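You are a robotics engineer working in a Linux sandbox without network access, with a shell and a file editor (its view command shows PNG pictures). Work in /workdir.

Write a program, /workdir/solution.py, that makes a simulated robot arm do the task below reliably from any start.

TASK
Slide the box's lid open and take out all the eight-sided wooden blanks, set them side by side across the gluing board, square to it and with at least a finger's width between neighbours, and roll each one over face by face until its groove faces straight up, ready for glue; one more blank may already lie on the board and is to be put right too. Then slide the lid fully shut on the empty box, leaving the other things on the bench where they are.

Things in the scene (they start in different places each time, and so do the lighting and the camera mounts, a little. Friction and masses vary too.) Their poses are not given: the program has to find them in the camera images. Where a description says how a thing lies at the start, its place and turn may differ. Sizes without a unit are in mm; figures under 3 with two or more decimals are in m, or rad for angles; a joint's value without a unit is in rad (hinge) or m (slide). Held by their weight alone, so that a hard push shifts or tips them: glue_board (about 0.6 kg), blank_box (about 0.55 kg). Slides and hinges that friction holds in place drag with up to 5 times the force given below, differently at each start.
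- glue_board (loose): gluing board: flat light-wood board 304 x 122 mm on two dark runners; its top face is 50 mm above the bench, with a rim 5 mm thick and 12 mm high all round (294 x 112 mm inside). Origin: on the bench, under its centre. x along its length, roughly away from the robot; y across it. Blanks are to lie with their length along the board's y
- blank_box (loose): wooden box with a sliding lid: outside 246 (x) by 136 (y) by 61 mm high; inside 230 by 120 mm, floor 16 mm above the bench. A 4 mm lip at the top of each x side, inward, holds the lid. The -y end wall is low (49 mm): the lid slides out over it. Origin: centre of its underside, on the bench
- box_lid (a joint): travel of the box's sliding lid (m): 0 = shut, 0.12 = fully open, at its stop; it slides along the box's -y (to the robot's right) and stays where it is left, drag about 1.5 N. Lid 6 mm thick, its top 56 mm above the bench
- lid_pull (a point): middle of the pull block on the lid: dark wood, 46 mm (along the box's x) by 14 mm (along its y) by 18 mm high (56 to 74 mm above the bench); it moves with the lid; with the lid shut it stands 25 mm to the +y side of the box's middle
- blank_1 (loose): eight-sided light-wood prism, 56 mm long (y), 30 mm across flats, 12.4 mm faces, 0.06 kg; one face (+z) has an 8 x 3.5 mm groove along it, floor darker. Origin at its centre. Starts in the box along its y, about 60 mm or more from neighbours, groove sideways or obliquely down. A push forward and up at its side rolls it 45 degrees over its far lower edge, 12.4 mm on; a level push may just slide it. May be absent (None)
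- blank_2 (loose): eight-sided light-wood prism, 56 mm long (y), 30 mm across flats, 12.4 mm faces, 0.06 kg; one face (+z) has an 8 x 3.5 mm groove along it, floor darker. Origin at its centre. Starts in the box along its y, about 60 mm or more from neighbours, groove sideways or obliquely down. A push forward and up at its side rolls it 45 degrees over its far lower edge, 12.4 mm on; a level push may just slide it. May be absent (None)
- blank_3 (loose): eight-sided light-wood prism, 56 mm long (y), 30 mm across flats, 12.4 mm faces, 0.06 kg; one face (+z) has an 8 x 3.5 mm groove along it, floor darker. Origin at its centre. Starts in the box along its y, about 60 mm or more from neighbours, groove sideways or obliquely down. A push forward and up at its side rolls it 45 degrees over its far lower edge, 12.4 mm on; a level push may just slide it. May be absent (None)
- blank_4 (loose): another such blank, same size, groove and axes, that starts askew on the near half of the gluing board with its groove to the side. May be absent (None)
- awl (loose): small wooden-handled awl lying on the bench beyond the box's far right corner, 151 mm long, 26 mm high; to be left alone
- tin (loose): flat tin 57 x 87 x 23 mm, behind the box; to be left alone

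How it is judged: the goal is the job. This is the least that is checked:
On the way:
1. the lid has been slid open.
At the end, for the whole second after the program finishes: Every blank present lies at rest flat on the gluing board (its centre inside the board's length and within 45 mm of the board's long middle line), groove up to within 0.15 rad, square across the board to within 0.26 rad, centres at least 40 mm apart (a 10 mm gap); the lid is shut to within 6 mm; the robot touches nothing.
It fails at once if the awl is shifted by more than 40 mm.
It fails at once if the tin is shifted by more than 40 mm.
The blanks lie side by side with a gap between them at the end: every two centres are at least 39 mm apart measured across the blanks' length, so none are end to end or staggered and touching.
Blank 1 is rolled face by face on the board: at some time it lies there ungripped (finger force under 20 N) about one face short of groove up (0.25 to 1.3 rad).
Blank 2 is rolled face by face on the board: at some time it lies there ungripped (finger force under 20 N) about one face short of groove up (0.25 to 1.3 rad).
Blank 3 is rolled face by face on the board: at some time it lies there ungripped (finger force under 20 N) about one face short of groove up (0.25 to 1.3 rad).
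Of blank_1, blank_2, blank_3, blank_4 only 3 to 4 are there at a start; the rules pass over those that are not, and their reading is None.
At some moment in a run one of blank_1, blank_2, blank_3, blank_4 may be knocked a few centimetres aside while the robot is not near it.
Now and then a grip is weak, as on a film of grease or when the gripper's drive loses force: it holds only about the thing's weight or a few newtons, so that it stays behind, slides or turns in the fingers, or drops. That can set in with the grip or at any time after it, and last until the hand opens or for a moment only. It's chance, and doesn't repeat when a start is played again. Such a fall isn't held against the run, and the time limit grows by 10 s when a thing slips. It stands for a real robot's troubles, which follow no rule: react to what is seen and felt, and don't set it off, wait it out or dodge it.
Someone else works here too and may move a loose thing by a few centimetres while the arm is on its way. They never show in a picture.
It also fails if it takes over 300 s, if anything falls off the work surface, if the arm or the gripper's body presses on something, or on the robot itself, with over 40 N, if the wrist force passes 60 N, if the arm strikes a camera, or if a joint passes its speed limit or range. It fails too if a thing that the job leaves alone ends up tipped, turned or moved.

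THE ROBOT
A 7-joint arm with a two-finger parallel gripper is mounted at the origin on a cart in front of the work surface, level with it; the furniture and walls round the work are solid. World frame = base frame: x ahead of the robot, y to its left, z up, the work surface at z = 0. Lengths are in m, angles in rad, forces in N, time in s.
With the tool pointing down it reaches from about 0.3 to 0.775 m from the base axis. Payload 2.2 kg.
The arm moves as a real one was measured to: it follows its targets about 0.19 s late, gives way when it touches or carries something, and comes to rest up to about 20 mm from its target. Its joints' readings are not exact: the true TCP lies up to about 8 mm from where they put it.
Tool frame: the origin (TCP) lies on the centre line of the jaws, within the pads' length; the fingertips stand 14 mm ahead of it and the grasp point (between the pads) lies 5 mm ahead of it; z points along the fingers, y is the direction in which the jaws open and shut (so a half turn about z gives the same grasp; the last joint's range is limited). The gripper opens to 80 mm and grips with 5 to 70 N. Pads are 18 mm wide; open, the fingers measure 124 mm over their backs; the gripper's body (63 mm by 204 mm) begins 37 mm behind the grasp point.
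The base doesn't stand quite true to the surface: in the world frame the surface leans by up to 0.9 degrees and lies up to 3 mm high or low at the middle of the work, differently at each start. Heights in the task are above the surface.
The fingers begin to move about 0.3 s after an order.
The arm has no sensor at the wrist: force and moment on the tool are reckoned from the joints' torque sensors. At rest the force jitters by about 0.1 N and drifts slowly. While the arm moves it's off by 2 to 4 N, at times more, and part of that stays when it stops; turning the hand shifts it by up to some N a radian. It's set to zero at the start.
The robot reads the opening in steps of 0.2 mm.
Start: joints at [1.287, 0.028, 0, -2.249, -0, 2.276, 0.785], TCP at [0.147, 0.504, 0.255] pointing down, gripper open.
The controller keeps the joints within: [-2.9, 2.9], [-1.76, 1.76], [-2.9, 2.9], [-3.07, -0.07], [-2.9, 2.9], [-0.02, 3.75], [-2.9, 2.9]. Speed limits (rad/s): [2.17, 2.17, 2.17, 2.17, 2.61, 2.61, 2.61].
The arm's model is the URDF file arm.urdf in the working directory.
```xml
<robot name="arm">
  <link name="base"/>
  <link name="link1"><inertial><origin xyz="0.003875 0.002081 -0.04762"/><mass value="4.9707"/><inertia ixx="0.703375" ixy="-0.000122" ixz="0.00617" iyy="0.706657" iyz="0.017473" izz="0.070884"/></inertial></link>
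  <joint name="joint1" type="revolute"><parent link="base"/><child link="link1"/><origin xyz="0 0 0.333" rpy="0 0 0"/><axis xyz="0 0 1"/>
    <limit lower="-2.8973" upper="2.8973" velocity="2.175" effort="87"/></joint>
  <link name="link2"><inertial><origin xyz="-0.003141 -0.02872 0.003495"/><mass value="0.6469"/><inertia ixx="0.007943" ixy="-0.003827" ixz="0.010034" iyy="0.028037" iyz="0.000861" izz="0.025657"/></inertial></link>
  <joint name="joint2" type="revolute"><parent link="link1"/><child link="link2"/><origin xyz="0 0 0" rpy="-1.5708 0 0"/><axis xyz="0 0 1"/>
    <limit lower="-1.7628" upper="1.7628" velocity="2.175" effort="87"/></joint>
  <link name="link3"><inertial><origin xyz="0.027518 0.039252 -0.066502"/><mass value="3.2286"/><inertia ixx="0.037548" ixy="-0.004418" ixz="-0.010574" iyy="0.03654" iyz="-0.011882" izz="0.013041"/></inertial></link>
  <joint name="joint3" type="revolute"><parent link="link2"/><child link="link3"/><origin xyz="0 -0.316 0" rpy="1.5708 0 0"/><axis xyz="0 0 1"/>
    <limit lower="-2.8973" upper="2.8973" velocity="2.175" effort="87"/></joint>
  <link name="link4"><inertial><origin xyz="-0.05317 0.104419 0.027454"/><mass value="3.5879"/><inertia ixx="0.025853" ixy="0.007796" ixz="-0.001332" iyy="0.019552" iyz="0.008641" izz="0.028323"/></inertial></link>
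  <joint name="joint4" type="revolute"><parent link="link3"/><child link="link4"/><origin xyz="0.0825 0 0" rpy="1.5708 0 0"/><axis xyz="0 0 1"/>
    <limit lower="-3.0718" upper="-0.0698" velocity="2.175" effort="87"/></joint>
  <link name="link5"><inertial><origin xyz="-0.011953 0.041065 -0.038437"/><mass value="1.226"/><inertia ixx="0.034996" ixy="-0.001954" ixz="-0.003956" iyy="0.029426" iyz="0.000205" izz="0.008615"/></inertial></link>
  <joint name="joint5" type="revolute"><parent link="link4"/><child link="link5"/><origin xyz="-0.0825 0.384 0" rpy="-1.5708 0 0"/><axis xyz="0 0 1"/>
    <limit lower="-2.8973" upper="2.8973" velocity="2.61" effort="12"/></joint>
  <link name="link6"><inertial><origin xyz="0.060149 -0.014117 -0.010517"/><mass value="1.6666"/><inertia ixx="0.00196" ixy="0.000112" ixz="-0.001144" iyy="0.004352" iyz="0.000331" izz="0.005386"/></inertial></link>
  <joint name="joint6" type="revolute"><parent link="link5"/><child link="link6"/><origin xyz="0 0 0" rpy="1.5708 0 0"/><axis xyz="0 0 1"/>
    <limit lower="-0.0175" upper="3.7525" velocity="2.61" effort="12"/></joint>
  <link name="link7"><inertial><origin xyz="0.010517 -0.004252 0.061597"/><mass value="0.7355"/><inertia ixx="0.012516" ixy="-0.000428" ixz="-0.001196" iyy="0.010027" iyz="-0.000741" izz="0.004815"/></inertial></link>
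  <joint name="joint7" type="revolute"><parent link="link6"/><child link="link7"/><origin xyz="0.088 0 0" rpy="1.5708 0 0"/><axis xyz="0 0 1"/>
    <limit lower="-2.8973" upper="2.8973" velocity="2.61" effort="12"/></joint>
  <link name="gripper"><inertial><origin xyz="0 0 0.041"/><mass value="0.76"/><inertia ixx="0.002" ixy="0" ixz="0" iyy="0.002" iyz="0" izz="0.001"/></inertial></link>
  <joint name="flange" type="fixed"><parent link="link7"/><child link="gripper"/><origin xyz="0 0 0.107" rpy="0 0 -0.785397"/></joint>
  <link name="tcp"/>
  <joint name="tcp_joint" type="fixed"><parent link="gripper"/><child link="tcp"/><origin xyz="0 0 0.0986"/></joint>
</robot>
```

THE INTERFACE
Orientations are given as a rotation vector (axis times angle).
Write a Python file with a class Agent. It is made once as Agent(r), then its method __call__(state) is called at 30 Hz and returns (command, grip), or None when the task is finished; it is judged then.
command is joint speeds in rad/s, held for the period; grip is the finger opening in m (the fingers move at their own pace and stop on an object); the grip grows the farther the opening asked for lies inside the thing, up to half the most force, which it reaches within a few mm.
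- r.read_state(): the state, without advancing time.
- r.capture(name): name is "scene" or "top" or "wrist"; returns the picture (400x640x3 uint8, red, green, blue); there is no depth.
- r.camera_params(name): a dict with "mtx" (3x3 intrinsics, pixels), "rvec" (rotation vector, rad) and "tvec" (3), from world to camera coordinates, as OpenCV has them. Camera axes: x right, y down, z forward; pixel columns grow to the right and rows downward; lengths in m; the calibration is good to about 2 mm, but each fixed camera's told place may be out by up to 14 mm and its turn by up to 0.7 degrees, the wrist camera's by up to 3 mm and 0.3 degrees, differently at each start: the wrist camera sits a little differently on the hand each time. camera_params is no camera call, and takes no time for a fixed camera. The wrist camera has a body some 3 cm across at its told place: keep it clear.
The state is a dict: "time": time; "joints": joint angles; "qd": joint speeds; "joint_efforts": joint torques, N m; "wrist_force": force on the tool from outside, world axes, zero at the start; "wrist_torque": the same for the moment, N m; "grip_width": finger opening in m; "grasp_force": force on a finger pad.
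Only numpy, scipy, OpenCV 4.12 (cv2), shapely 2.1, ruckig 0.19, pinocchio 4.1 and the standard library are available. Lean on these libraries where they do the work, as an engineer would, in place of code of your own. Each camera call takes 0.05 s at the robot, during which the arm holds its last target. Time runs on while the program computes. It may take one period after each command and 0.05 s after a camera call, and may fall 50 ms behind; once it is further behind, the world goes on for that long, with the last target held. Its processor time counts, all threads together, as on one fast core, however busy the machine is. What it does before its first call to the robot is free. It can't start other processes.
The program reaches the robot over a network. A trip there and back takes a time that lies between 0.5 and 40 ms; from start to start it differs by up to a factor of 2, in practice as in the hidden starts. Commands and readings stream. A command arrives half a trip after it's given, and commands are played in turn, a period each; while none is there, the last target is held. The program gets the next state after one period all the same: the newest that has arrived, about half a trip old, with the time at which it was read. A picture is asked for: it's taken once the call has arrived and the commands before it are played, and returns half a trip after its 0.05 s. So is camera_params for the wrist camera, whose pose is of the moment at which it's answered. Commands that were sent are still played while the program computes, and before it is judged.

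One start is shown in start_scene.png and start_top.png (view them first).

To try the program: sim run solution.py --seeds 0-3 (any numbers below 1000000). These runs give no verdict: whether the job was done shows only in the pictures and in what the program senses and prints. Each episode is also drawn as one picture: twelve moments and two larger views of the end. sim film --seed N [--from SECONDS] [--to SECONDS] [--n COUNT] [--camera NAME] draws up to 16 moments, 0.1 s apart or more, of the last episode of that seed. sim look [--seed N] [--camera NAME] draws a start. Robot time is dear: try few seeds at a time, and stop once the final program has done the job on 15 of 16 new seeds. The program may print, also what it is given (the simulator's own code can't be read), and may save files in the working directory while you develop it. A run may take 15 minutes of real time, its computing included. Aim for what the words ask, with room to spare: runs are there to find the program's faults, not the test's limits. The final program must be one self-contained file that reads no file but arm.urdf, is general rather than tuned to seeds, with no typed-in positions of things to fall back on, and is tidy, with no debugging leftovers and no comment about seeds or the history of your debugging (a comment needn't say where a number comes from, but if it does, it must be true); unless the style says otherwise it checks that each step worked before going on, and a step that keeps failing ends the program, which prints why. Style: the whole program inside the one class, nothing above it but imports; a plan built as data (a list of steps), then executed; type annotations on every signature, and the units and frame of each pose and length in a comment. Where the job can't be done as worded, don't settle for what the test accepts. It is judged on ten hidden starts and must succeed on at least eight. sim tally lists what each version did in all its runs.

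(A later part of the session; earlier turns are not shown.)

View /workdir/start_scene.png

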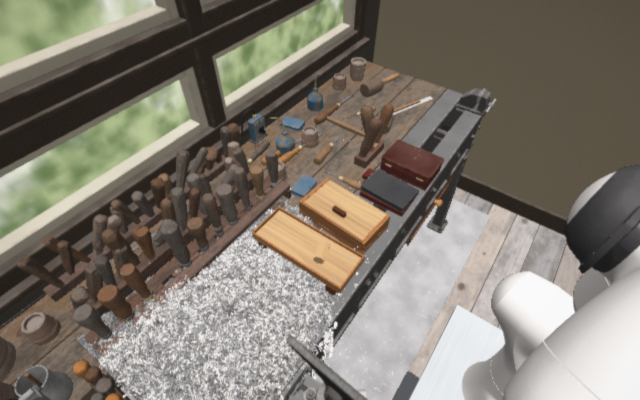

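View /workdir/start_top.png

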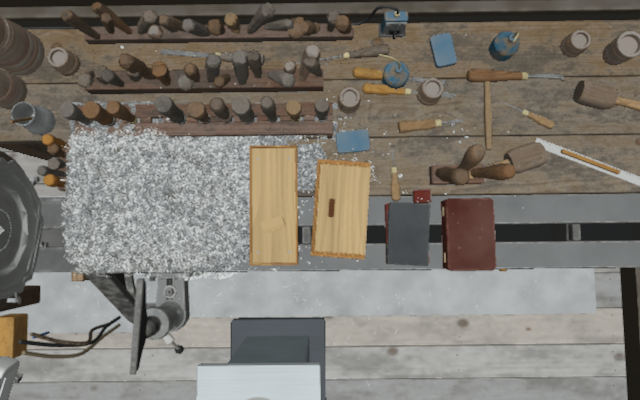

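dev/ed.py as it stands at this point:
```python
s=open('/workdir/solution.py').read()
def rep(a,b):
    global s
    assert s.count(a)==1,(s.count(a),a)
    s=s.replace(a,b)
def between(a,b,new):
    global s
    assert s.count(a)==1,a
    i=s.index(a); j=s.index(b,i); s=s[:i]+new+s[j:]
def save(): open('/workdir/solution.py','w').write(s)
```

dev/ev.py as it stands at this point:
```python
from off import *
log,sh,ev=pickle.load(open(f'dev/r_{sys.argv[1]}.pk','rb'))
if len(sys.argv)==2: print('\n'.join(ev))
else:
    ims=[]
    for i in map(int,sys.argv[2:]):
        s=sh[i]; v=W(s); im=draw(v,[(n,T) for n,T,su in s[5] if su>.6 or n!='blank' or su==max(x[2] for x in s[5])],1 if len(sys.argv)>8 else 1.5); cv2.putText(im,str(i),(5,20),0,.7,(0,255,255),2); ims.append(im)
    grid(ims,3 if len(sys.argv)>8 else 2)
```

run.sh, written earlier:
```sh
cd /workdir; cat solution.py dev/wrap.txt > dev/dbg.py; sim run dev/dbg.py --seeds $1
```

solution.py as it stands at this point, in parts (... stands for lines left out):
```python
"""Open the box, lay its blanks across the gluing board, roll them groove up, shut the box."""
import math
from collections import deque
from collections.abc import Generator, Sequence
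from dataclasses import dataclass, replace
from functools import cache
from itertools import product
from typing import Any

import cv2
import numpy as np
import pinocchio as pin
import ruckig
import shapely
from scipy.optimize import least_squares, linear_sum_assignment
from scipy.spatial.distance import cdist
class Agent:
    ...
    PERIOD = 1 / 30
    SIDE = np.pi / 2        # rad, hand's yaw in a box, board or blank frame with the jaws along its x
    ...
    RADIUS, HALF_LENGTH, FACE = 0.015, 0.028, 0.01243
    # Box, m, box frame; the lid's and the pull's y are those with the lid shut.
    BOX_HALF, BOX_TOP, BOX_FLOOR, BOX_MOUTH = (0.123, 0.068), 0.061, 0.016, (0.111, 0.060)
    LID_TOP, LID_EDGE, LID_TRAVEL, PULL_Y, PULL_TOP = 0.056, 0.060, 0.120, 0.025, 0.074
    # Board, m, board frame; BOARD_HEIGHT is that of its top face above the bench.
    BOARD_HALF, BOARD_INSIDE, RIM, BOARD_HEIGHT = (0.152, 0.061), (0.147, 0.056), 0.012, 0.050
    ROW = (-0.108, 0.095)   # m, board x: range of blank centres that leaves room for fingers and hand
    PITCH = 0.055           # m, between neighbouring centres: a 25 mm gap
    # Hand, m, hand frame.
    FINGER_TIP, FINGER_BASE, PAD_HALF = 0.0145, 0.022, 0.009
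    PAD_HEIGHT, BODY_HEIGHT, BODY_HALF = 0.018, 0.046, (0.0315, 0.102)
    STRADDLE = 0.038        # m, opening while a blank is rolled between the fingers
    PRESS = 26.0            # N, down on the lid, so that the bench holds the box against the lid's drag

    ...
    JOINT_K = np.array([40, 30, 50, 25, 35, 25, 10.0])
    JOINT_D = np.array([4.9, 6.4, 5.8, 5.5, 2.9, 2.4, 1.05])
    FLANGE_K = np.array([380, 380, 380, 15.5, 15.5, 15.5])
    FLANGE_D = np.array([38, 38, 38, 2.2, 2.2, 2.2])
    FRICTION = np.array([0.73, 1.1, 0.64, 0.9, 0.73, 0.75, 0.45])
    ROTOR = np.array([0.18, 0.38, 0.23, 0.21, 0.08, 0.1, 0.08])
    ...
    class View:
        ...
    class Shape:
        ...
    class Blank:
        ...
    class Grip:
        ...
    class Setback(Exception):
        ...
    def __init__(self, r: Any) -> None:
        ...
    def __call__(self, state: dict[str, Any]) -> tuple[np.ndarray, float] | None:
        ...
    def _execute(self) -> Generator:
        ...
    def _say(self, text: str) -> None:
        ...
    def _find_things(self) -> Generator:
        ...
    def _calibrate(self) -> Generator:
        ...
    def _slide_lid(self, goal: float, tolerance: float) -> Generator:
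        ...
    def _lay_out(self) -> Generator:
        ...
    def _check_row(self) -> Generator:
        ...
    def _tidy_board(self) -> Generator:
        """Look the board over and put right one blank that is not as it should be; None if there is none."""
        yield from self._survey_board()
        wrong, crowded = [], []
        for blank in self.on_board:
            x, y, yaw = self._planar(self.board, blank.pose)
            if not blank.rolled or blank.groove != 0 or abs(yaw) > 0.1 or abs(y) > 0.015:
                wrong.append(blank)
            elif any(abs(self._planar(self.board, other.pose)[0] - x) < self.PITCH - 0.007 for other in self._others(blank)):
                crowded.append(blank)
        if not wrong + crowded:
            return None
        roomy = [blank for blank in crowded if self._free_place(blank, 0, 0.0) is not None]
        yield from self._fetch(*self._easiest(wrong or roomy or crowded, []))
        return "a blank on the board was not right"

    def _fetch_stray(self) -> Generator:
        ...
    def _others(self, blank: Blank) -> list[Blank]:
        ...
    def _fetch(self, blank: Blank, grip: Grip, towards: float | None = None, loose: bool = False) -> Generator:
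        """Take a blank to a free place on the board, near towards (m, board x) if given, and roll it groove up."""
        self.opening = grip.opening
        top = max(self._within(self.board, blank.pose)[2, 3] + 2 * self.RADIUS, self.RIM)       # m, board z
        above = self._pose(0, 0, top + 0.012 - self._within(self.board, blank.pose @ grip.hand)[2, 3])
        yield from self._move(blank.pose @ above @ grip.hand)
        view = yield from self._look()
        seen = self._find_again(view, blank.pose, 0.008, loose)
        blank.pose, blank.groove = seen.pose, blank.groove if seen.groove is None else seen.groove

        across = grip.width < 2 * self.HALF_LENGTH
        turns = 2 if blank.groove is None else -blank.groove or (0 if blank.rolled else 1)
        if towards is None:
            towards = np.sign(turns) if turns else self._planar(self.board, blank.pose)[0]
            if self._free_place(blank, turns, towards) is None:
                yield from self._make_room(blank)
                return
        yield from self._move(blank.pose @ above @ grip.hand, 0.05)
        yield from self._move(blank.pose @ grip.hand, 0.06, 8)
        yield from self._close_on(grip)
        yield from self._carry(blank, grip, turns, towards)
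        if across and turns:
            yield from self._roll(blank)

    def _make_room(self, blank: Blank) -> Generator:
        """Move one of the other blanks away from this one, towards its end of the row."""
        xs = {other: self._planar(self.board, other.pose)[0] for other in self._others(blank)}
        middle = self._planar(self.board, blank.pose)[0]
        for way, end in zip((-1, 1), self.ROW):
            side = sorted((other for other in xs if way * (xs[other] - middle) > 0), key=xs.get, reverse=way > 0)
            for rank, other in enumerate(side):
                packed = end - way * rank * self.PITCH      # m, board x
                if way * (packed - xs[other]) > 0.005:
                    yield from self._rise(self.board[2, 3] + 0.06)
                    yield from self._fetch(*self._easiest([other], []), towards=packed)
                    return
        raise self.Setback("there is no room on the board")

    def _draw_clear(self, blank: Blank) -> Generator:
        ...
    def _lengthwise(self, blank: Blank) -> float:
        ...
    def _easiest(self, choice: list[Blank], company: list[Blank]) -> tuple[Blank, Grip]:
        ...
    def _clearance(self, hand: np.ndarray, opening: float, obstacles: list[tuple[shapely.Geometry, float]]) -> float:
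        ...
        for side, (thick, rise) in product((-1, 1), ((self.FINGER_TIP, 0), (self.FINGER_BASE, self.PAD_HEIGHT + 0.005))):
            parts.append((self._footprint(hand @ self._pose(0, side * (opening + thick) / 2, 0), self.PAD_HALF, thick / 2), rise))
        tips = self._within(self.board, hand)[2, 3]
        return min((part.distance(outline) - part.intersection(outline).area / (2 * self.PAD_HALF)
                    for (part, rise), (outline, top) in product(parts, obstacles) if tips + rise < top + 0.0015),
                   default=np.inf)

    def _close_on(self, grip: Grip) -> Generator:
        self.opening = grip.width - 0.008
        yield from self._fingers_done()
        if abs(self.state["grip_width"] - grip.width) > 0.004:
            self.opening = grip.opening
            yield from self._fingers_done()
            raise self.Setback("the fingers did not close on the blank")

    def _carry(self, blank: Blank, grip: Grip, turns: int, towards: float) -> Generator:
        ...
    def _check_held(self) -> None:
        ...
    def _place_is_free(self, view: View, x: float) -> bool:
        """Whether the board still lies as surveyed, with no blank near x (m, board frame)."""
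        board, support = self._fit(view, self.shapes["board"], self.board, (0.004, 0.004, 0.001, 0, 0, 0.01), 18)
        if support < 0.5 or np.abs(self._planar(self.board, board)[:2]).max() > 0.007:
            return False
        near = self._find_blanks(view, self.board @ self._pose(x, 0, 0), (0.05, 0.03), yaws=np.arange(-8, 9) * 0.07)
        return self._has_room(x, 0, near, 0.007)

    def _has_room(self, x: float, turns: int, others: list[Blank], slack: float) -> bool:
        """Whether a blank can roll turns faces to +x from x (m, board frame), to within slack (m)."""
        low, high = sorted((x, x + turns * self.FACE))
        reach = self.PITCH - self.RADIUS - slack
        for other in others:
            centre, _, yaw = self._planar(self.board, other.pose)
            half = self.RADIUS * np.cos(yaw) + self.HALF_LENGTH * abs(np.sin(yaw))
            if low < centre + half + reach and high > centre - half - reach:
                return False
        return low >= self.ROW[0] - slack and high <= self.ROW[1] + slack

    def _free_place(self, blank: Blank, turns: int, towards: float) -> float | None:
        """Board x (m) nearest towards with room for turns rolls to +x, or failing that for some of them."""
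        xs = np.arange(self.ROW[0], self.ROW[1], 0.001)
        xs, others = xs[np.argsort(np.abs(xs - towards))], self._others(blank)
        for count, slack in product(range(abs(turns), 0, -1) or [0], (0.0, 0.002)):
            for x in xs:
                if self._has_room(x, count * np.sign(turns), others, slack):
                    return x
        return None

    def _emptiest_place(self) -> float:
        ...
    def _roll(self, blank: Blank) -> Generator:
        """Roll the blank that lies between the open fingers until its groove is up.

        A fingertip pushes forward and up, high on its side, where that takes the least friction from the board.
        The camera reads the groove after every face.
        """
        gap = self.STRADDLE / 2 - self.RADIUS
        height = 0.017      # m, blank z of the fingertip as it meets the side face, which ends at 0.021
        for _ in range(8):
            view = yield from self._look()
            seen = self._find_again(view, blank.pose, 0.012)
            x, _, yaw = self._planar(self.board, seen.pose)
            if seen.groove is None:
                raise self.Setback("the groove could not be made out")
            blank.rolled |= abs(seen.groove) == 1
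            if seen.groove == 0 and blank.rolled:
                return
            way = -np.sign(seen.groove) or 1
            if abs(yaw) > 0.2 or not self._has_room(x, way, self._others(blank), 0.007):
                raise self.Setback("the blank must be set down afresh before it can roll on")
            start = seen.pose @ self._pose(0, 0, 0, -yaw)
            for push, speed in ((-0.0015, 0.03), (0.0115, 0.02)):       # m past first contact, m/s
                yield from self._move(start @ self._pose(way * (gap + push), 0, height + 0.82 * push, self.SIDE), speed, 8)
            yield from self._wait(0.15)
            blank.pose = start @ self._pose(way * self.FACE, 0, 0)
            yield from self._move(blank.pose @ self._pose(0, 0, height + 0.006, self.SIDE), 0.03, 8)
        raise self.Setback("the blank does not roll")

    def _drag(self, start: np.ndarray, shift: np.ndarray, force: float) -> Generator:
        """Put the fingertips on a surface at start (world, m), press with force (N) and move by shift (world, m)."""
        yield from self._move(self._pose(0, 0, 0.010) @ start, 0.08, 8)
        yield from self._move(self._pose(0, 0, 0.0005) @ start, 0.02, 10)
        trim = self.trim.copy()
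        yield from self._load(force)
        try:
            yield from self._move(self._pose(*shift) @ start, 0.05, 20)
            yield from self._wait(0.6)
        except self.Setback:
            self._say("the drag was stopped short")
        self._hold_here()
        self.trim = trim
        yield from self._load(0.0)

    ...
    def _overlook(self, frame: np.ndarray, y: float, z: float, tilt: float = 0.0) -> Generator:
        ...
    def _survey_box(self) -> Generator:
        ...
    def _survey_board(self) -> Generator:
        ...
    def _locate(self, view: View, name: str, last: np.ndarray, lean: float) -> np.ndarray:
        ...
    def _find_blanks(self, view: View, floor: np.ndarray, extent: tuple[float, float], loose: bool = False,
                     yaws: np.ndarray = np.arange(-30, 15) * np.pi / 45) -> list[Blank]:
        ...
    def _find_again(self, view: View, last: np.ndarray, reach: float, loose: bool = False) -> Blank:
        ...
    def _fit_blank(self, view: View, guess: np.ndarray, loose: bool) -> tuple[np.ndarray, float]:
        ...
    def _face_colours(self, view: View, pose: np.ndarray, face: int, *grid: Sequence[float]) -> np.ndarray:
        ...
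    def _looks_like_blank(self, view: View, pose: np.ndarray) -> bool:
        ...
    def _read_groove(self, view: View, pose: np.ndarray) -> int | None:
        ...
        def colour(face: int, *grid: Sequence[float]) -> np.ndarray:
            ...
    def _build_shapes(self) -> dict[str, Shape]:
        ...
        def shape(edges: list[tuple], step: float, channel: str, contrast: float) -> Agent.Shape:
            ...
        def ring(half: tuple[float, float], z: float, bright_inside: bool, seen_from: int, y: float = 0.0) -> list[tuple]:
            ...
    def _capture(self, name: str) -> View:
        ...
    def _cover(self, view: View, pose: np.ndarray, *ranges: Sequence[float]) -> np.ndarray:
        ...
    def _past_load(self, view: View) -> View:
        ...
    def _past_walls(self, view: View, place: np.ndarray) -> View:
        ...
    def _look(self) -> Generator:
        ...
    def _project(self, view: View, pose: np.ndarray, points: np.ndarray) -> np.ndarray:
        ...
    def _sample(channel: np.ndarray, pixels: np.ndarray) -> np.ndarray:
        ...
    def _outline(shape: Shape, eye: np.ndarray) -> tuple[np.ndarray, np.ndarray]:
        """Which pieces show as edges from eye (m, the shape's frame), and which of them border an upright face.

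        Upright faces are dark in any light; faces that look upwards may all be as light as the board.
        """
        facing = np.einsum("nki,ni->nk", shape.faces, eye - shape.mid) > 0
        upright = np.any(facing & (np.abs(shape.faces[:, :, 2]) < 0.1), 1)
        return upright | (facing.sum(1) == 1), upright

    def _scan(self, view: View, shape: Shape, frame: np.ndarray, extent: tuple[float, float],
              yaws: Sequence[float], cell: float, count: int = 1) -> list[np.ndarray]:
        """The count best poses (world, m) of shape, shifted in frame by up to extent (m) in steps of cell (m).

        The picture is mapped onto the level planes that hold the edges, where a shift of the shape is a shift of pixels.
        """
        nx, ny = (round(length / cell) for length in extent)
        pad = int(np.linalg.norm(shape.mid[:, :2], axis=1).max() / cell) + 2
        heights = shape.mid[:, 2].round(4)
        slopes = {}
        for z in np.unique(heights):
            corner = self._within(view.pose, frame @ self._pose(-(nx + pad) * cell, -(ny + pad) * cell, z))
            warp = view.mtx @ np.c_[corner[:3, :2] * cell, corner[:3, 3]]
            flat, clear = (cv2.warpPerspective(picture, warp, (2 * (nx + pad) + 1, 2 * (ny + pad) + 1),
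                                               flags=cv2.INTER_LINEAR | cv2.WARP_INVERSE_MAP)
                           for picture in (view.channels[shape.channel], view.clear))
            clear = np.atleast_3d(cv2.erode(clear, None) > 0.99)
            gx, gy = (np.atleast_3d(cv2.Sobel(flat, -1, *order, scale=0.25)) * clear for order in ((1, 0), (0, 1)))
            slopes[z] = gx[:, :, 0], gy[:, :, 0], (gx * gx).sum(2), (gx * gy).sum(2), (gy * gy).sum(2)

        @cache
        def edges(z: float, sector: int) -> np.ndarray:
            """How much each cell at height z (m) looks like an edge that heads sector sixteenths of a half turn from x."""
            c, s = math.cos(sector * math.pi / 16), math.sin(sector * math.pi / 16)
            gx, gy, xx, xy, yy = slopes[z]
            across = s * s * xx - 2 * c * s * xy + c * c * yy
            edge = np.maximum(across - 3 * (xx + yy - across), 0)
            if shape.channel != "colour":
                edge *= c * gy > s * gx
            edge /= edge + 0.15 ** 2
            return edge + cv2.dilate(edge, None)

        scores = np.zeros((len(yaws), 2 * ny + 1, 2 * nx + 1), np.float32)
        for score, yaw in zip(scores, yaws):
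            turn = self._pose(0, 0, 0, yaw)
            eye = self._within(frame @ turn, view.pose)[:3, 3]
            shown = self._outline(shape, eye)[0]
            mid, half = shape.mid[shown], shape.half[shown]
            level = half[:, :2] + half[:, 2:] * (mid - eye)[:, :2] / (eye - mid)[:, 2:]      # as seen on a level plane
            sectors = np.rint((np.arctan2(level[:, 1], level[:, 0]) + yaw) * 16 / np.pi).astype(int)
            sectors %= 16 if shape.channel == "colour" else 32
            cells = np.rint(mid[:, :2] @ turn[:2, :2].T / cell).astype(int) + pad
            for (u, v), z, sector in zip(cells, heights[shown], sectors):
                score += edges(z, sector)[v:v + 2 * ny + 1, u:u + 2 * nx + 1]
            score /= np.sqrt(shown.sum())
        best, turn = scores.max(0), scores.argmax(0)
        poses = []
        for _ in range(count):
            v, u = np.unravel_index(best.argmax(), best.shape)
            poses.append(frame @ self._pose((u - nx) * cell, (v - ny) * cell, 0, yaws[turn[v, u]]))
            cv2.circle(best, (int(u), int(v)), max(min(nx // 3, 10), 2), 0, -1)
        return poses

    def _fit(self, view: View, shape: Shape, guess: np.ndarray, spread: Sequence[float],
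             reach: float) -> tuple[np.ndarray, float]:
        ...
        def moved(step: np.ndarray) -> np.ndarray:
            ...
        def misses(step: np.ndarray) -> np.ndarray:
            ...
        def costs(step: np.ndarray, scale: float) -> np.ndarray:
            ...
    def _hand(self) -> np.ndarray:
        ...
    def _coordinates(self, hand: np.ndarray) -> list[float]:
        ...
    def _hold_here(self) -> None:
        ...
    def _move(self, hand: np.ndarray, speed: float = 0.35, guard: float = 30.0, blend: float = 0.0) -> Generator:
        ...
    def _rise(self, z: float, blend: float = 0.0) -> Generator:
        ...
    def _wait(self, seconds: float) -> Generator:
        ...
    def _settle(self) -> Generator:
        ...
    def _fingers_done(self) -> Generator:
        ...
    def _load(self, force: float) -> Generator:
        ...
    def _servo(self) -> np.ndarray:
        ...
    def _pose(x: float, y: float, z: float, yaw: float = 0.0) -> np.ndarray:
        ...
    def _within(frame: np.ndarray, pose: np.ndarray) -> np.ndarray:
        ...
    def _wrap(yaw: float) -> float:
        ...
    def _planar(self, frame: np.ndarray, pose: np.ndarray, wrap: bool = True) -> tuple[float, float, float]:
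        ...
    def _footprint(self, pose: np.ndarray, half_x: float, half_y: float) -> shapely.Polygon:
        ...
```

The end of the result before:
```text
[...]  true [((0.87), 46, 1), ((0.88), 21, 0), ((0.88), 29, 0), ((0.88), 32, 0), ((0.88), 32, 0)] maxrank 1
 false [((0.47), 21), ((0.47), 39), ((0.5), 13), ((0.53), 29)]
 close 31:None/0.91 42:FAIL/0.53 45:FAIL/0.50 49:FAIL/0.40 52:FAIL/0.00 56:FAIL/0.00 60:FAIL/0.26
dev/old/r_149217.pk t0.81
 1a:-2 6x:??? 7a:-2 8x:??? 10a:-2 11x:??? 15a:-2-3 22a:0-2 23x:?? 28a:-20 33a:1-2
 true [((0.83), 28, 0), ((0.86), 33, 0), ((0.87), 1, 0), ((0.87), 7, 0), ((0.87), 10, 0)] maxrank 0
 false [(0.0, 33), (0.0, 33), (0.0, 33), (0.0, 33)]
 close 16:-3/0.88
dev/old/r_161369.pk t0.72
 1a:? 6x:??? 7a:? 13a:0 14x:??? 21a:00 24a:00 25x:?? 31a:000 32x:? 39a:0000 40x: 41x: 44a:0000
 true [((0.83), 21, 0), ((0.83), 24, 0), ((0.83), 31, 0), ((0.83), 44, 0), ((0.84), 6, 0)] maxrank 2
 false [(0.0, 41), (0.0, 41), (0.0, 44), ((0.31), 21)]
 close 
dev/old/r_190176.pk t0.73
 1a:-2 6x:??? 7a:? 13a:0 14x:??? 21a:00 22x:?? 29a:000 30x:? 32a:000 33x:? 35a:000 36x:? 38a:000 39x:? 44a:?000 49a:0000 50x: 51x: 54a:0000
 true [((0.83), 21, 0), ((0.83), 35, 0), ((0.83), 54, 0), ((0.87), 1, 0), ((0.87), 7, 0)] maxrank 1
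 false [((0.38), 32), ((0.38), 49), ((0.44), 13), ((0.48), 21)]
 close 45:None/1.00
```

```bash
cd /workdir; cat > dev/e7.py <<'E'
from ed import *
between("        facing = np.einsum(","    def _scan(",'''        sight = (eye - shape.mid) / np.linalg.norm(eye - shape.mid, axis=1, keepdims=True)
        facing = np.einsum("nki,ni->nk", shape.faces, sight)
        upright = np.any((facing > 0.12) & (np.abs(shape.faces[:, :, 2]) < 0.1), 1)
        return upright | (np.sum(facing > 0, 1) == 1), upright

''')
between("        across = grip.width <","    def _make_room",'''        if self._free_place(blank, towards) is None:
            yield from self._make_room(blank)
            return
        yield from self._move(blank.pose @ above @ grip.hand, 0.05)
        yield from self._move(blank.pose @ grip.hand, 0.06, 8)
        held = yield from self._pick_up(blank, grip)
        yield from self._carry(blank, held, towards)
        yield from self._set_down(blank, held, grip.width)
        if grip.width < 2 * self.HALF_LENGTH and self._turns(blank):
            yield from self._roll(blank)

    @staticmethod
    def _turns(blank: Blank) -> int:
        """Faces to roll towards +x: a guess if the groove is unseen, one if it is up but was never rolled there."""
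        return 2 if blank.groove is None else -blank.groove or int(not blank.rolled)

''')
between("    def _close_on(","    def _has_room",'''    def _pick_up(self, blank: Blank, grip: Grip) -> Generator:
        """Close the fingers and lift the blank to carrying height; return the hand's pose in the blank frame (m)."""
        self.opening = grip.width - 0.008
        yield from self._fingers_done()
        held = grip.hand.copy()
        held[2, 3] = self._within(blank.pose, self._hand())[2, 3]
        if abs(self.state["grip_width"] - grip.width) < 0.004 and self._grip_is_firm():
            yield from self._rise(max(self.board[2, 3], blank.pose[2, 3]) + self.CARRY + held[2, 3], 0.006)
            if self._grip_is_firm():
                self.on_board = self._others(blank)
                return held
            if self._is_holding():
                yield from self._lower(blank.pose @ held)
        self.opening = grip.opening
        yield from self._fingers_done()
        raise self.Setback("the grip did not hold")

    def _is_holding(self) -> bool:
        return self.state["grip_width"] > self.opening + 0.004

    def _grip_is_firm(self) -> bool:
        return self._is_holding() and self.state["grasp_force"] > 15

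    def _carry(self, blank: Blank, held: np.ndarray, towards: float | None) -> Generator:
        """Bring the blank (held: hand in its frame, m) over a place on the board that is seen to be free."""
        for _ in range(4):
            x = self._free_place(blank, towards)
            x = self._emptiest_place() if x is None else x
            yield from self._move(self.board @ self._pose(x, 0, self.CARRY) @ held)
            if not self._grip_is_firm():
                break
            view = yield from self._look()
            if not self._place_is_free(self._past_load(view), x):
                yield from self._survey_board()
                continue
            if blank.groove is not None:
                break
            in_hand, support = self._fit_blank(view, self._hand() @ np.linalg.inv(held), False)
            blank.groove = self._read_groove(view, in_hand) if support > 0.6 else None
            if blank.groove is None:
                break
        blank.pose = self.board @ self._pose(x, 0, 0)

    def _set_down(self, blank: Blank, held: np.ndarray, width: float) -> Generator:
        """Lower the blank (held: hand in its frame, m) to its pose and open to a little over its width (m)."""
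        if not self._is_holding():
            raise self.Setback("the blank slipped out of the fingers")
        yield from self._move(blank.pose @ self._pose(0, 0, self.CARRY) @ held)
        level = yield from self._lower(blank.pose @ held)
        kept = self._is_holding()
        self.opening = width + self.STRADDLE - 2 * self.RADIUS
        yield from self._fingers_done()
        self.on_board.append(blank)
        if not (level and kept):
            raise self.Setback("the blank shifted in the fingers")

    def _lower(self, hand: np.ndarray) -> Generator:
        """Go down to a pose (world, m) or until something is touched; return whether it was nearly reached."""
        with suppress(self.Setback):
            yield from self._move(self._pose(0, 0, 0.004) @ hand, 0.08, 6)
            yield from self._move(self._pose(0, 0, -0.0005) @ hand, 0.02, 6)
        yield from self._settle()
        return self._hand()[2, 3] - hand[2, 3] < 0.003

    def _place_is_free(self, view: View, x: float) -> bool:
        """Whether the board still lies as surveyed, with no blank near x (m, board frame)."""
        board, support = self._fit(view, self.shapes["board"], self.board, (0.004, 0.004, 0.001, 0, 0, 0.01), 18)
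        if support < 0.4 or np.abs(self._planar(self.board, board)[:2]).max() > 0.008:
            return False
        near = self._find_blanks(view, self.board @ self._pose(x, 0, 0), (0.05, 0.03), yaws=np.arange(-8, 9) * 0.07)
        return self._has_room(x, 0, near, 0.007)

''')
between("    def _free_place(","        for count, slack",'''    def _free_place(self, blank: Blank, towards: float | None) -> float | None:
        """Board x (m) with room for the blank's rolls, or failing that for some of them.

        It is the one nearest towards (m, board x) if that is given. Otherwise a blank that is to roll ends as far
        along the row as it can, which keeps the free room in one piece, and any other stays near where it is.
        """
        turns = self._turns(blank)
        if towards is None:
            towards = np.sign(turns) if turns else self._planar(self.board, blank.pose)[0]
        xs = np.arange(self.ROW[0], self.ROW[1], 0.001)
        xs, others = xs[np.argsort(np.abs(xs - towards))], self._others(blank)
''')
rep("self._free_place(blank, 0, 0.0) is not None","self._free_place(blank, None) is not None")
rep('''    PITCH = 0.055 ''','''    CARRY = 0.040           # m, board z of a carried blank's underside
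    PITCH = 0.055 ''')
rep("from dataclasses import","from contextlib import suppress\nfrom dataclasses import")
rep('''        try:
            yield from self._move(self._pose(*shift) @ start, 0.05, 20)
            yield from self._wait(0.6)
        except self.Setback:
            self._say("the drag was stopped short")
''','''        with suppress(self.Setback):        # the caller's next look tells how far it got
            yield from self._move(self._pose(*shift) @ start, 0.05, 20)
            yield from self._wait(0.6)
''')
rep('''        gap = self.STRADDLE / 2 - self.RADIUS
        height = 0.017      # m, blank z of the fingertip as it meets the side face, which ends at 0.021
''','''        gap = self.STRADDLE / 2 - self.RADIUS
        heights = cycle((0.017, 0.019, 0.015))      # m, blank z of the first contact; the side face ends at 0.021
        height, before = next(heights), None
''')
rep('''            way = -np.sign(seen.groove) or 1
''','''            if seen.groove == before:
                height = next(heights)
            way, before = -np.sign(seen.groove) or 1, seen.groove
''')
rep("from itertools import product","from itertools import cycle, product")
save()
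E
python dev/e7.py; python dev/ev.py 2>/dev/null; cp dev/old/r_140470.pk dev; python dev/ev.py 140470 | awk '$1>70 && $1<125' | cut -c1-110; rm dev/r_140470.pk; time bash dev/run.sh 4,5,7,8
```

```text
71.7 #28 board [ 0.5467  0.0329  0.0548  0.0005 -0.0145 -0.0814] 0.98
71.7 #28   blank(board) [-0.1065 -0.0029 -0.0003 -0.0001] groove 0 [0.97] hand [106.7529  32.2711 189.4317]
71.7 #28   blank(board) [ 0.0704  0.0261 -0.0004  0.1536] groove 0 [0.88] hand [-68.8071  13.9518 189.5494]
71.7 #28   blank(board) [ 0.0422 -0.0015 -0.0002  0.0836] groove 0 [0.86] hand [-39.1732  34.2316 189.333 ]
74.2 #29   blank(board) [ 0.0708  0.0255 -0.0005  0.1534] groove 0 [0.91] hand [-0.0357  0.5746 42.376 ]
77.7 #30 board [ 0.5467  0.0329  0.0544  0.0005 -0.0145 -0.079 ] 1.00
82.7 #31 board [ 0.5467  0.0328  0.0547  0.0004 -0.0143 -0.0817] 0.98
82.7 #31   blank(board) [-0.1065 -0.003  -0.0003  0.0007] groove 0 [0.91] hand [106.2733  32.3686 189.8321]
82.7 #31   blank(board) [ 0.0421 -0.0014  0.0001  0.0828] groove 0 [0.91] hand [-39.6905  34.2698 189.4443]
82.7 #31   blank(board) [-0.016  -0.0005 -0.0004 -0.0041] groove 0 [0.9] hand [ 15.6001  30.0287 189.9433]
84.7 #32 box [ 0.532  -0.1558  0.001  -0.003  -0.0142  0.0894] 1.00
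84.7 #32 lid [ 0.5428 -0.272   0.0014 -0.003  -0.0142  0.0894] 1.00
84.7 #32   blank(board) [-0.0583 -0.1979 -0.0358  0.146 ] groove None [0.97] hand [ 59.0147  -4.1641 215.8584]
86.5 #33   blank(board) [-0.0585 -0.194  -0.0362  0.1521] groove 3 [1.] hand [ 0.3222 -3.6945 61.6238]
89.1 #34   blank(board) [ 0.0403  0.0001 -0.0011  0.086 ] groove 0 [1.] hand [ 1.0747 -2.7673 43.6188]
92.7 #35 board [ 0.545   0.0335  0.0539  0.0004 -0.0143 -0.0791] 1.00
96.9 #36 board [ 0.5467  0.0329  0.0547  0.0008 -0.0134 -0.0824] 0.98
96.9 #36   blank(board) [ 0.0954 -0.0006  0.0002 -0.0008] groove 0 [0.94] hand [-95.6376  30.127  188.8286]
96.9 #36   blank(board) [-0.1066 -0.003  -0.0004  0.0015] groove 0 [0.91] hand [106.4146  32.446  189.3615]
96.9 #36   blank(board) [-0.0161 -0.0005 -0.0005 -0.0037] groove 0 [0.9] hand [ 15.7345  30.0832 189.4666]
99.0 #37 box [ 0.5319 -0.1557  0.0011 -0.0026 -0.0133  0.0895] 1.00
99.0 #37 lid [ 0.5425 -0.2719  0.0014 -0.0026 -0.0133  0.0895] 1.00
99.0 #37   blank(board) [-0.0583 -0.1978 -0.0356  0.1463] groove None [0.89] hand [ 59.1101  -4.8749 215.7647]
100.7 #38   blank(board) [-0.0585 -0.194  -0.0361  0.1524] groove 3 [0.94] hand [ 0.351  -3.4467 61.5554]
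103.5 #39   blank(board) [-0.0178  0.0016 -0.0005 -0.0001] groove 0 [0.96] hand [ 1.6113 -2.422  42.442 ]
107.2 #40 board [ 0.5451  0.0343  0.0543  0.0008 -0.0134 -0.0789] 0.81
111.4 #41 board [ 0.5468  0.0328  0.0549  0.0011 -0.0148 -0.0817] 0.98
111.4 #41   blank(board) [ 0.0956 -0.0008 -0.0001 -0.0025] groove 0 [0.97] hand [-95.7848  30.8381 188.9344]
111.4 #41   blank(board) [-0.1065 -0.003  -0.0004  0.0007] groove 0 [0.97] hand [106.4252  33.16   189.2408]
111.4 #41   blank(board) [ 0.0417 -0.0012 -0.0001 -0.0053] groove 0 [0.86] hand [-42.0242  31.2198 188.9437]
113.5 #42 box [ 0.5319 -0.1557  0.001  -0.0027 -0.0148  0.0897] 1.00
113.5 #42 lid [ 0.5426 -0.2719  0.0014 -0.0027 -0.0148  0.0897] 1.00
113.5 #42   blank(board) [-0.0585 -0.1979 -0.0359  0.1463] groove None [0.97] hand [ 59.0974  -4.454  216.0318
115.2 #43   blank(board) [-0.0587 -0.1939 -0.0362  0.1514] groove 3 [1.] hand [ 0.2543 -3.5728 61.6371]
119.9 #44 board [ 0.547   0.0352  0.0544  0.001  -0.0148 -0.0777] 0.96
122.1 #45   blank(board) [-0.0143  0.0003 -0.0007 -0.0003] groove 3 [1.] hand [ 0.1133 -0.4941  8.2052]
124.2 #46   blank(board) [-0.0267  0.0005 -0.0006  0.0013] groove 2 [0.95] hand [ 0.1661 -0.201  22.772 ]
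seed 4: ran (51.34 s, 3.38 s of it while the program computed)
  peaks (forces smoothed over 0.04 s; joint_speed as a share of its limit): {'wrist_N': 29.59, 'joint_speed': 0.47}
  printed:
    tag 142628
    [  0.0 s] done: find the box and the board
    [  6.4 s] done: calibrate the wrist camera
    [ 17.9 s] done: slide the lid open
    [ 31.1 s] lay out and roll the blanks: the blank is not where it was
    [ 35.3 s] lay out and roll the blanks: the blank is not where it was
    [ 39.2 s] lay out and roll the blanks: the blank is not where it was
    [ 42.9 s] lay out and roll the blanks: the blank is not where it was
    [ 46.2 s] lay out and roll the blanks: the blank is not where it was
    [ 49.9 s] lay out and roll the blanks: the blank is not where it was
    rolls []
    fix [1.2186 1.0731 2.8937] lid 117.9 final [([57.99, -0.77, 0.0], -3)]
seed 5: ran (231.79 s, 13.34 s of it while the program computed)
  peaks (forces smoothed over 0.04 s; joint_speed as a share of its limit): {'wrist_N': 29.8, 'joint_speed': 0.48}; upsets: ['blank_4 knocked at 61.9 s']
  printed:
    tag 149217
    [  0.0 s] done: find the box and the board
    [  6.1 s] done: calibrate the wrist camera
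    [ 18.1 s] done: slide the lid open
    rolls ['-2@70', '-1@81', '0@94', '-3@2', '-2@13', '-1@25', '0@37', '3@-70', '2@-81', '1@-92', '0@-106']
    fix [-0.1693  1.5608  2.0649] lid 117.1 final [([39.03, -1.43, -0.02], 0), ([-103.6, -2.3, -0.01], 0), ([-46.16, -1.95, -0.0], 0)]
seed 7: ran (96.77 s, 3.98 s of it while the program computed)
  peaks (forces smoothed over 0.04 s; joint_speed as a share of its limit): {'wrist_N': 31.0, 'joint_speed': 0.49}; upsets: ['blank_2 knocked at 35.3 s']
  printed:
    tag 181786
    [  0.0 s] done: find the box and the board
    [  6.5 s] done: calibrate the wrist camera
    [ 35.7 s] done: slide the lid open
    [ 48.6 s] lay out and roll the blanks: the groove could not be made out
    [ 58.1 s] lay out and roll the blanks: the groove could not be made out
    [ 67.4 s] lay out and roll the blanks: the groove could not be made out
    [ 76.5 s] lay out and roll the blanks: the groove could not be made out
    [ 85.7 s] lay out and roll the blanks: the groove could not be made out
    [ 95.1 s] lay out and roll the blanks: the groove could not be made out
    rolls ['-2@69', 'None@80', 'None@81', 'None@81', 'None@81', 'None@81', 'None@81']
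    fix [ 1.6576  0.1539 -0.2236] lid 113.5 final [([82.0, 0.0, 0.0], -1)]
seed 8: ran (27.83 s, 0.99 s of it while the program computed)
  peaks (forces smoothed over 0.04 s; joint_speed as a share of its limit): {'wrist_N': 29.2, 'joint_speed': 0.52}; upsets: ['blank_4 knocked at 17.2 s']
  printed:
    tag 161247
    [  0.0 s] done: find the box and the board
    [  6.5 s] done: calibrate the wrist camera
    [ 18.3 s] done: slide the lid open
    Traceback (most recent call last):
      File "/workdir/dev/dbg.py", line 1034, in __call__
        try: out=super().__call__(st)
                 ~~~~~~~~~~~~~~~~^^^^
      File "/workdir/dev/dbg.py", line 146, in __call__
        next(self.program)
        ~~~~^^^^^^^^^^^^^^
      File "/workdir/dev/dbg.py", line 156, in _execute
        amiss = yield from attempt(*arguments)
                ^^^^^^^^^^^^^^^^^^^^^^^^^^^^^^
      File "/workdir/dev/dbg.py", line 232, in _lay_out
        amiss = yield from self._tidy_board()
                ^^^^^^^^^^^^^^^^^^^^^^^^^^^^^
      File "/workdir/dev/dbg.py", line 268, in _tidy_board
        yield from self._fetch(*self._easiest(wrong or roomy or crowded, []))
      File "/workdir/dev/dbg.py", line 305, in _fetch
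        yield from self._set_down(blank, held, grip.width)
      File "/workdir/dev/dbg.py", line 426, in _set_down
        yield from self._move(blank.pose @ self._pose(0, 0, self.CARRY) @ held)
      File "/workdir/dev/dbg.py", line 917, in _move
        result = self.otg.update(self.path, self.sample)
    ruckig.RuckigError: 
    [ruckig] error in step 2 in dof: 5 for t sync: 0.000000 input: 
    inp.synchronization = Synchronization.Phase
    inp.current_position = [0.6306112598617868, 0.01052924824863026, 0.1020333783442089, -0.006753219366886568, 0.01642953885869294, 1.62399072988787]
    inp.current_velocity = [0, 3.469446951953614e-18, -5.421010862427522e-20, -1.734723475976807e-18, 9.540979117872439e-18, 5.551115123125783e-16]
    inp.current_acceleration = [0, 0, 0, 0, 0, 0]
    inp.target_position = [0.6306112598617868, 0.01052924824863025, 0.102033378344209, -0.006753219366886568, 0.01642953885869293, 1.62399072988787]
    inp.target_velocity = [0, 0, 0, 0, 0, 0]
    inp.target_acceleration = [0, 0, 0, 0, 0, 0]
    inp.max_velocity = [0.35, 0.35, 0.35, 0.5, 0.5, 1.3]
    inp.max_acceleration = [0.6, 0.6, 0.6, 2, 2, 2]
    inp.max_jerk = [2, 2, 2, 10, 10, 10]
    inp.max_position = [inf, inf, inf, inf, inf, inf]
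    inp.min_position = [-inf, -inf, -inf, -inf, -inf, -inf]
    
    
    rolls []
    fix [ 2.2422 -0.1118 -0.286 ] lid 117.5 final []
seed 4 drawn, picture: /workdir/pics/film_19_4.png
seed 5 drawn, picture: /workdir/pics/film_19_5.png
seed 7 drawn, picture: /workdir/pics/film_19_7.png
seed 8 drawn, picture: /workdir/pics/film_19_8.png
4 run

real	10m50.124s
user	0m0.066s
sys	0m0.023s
```

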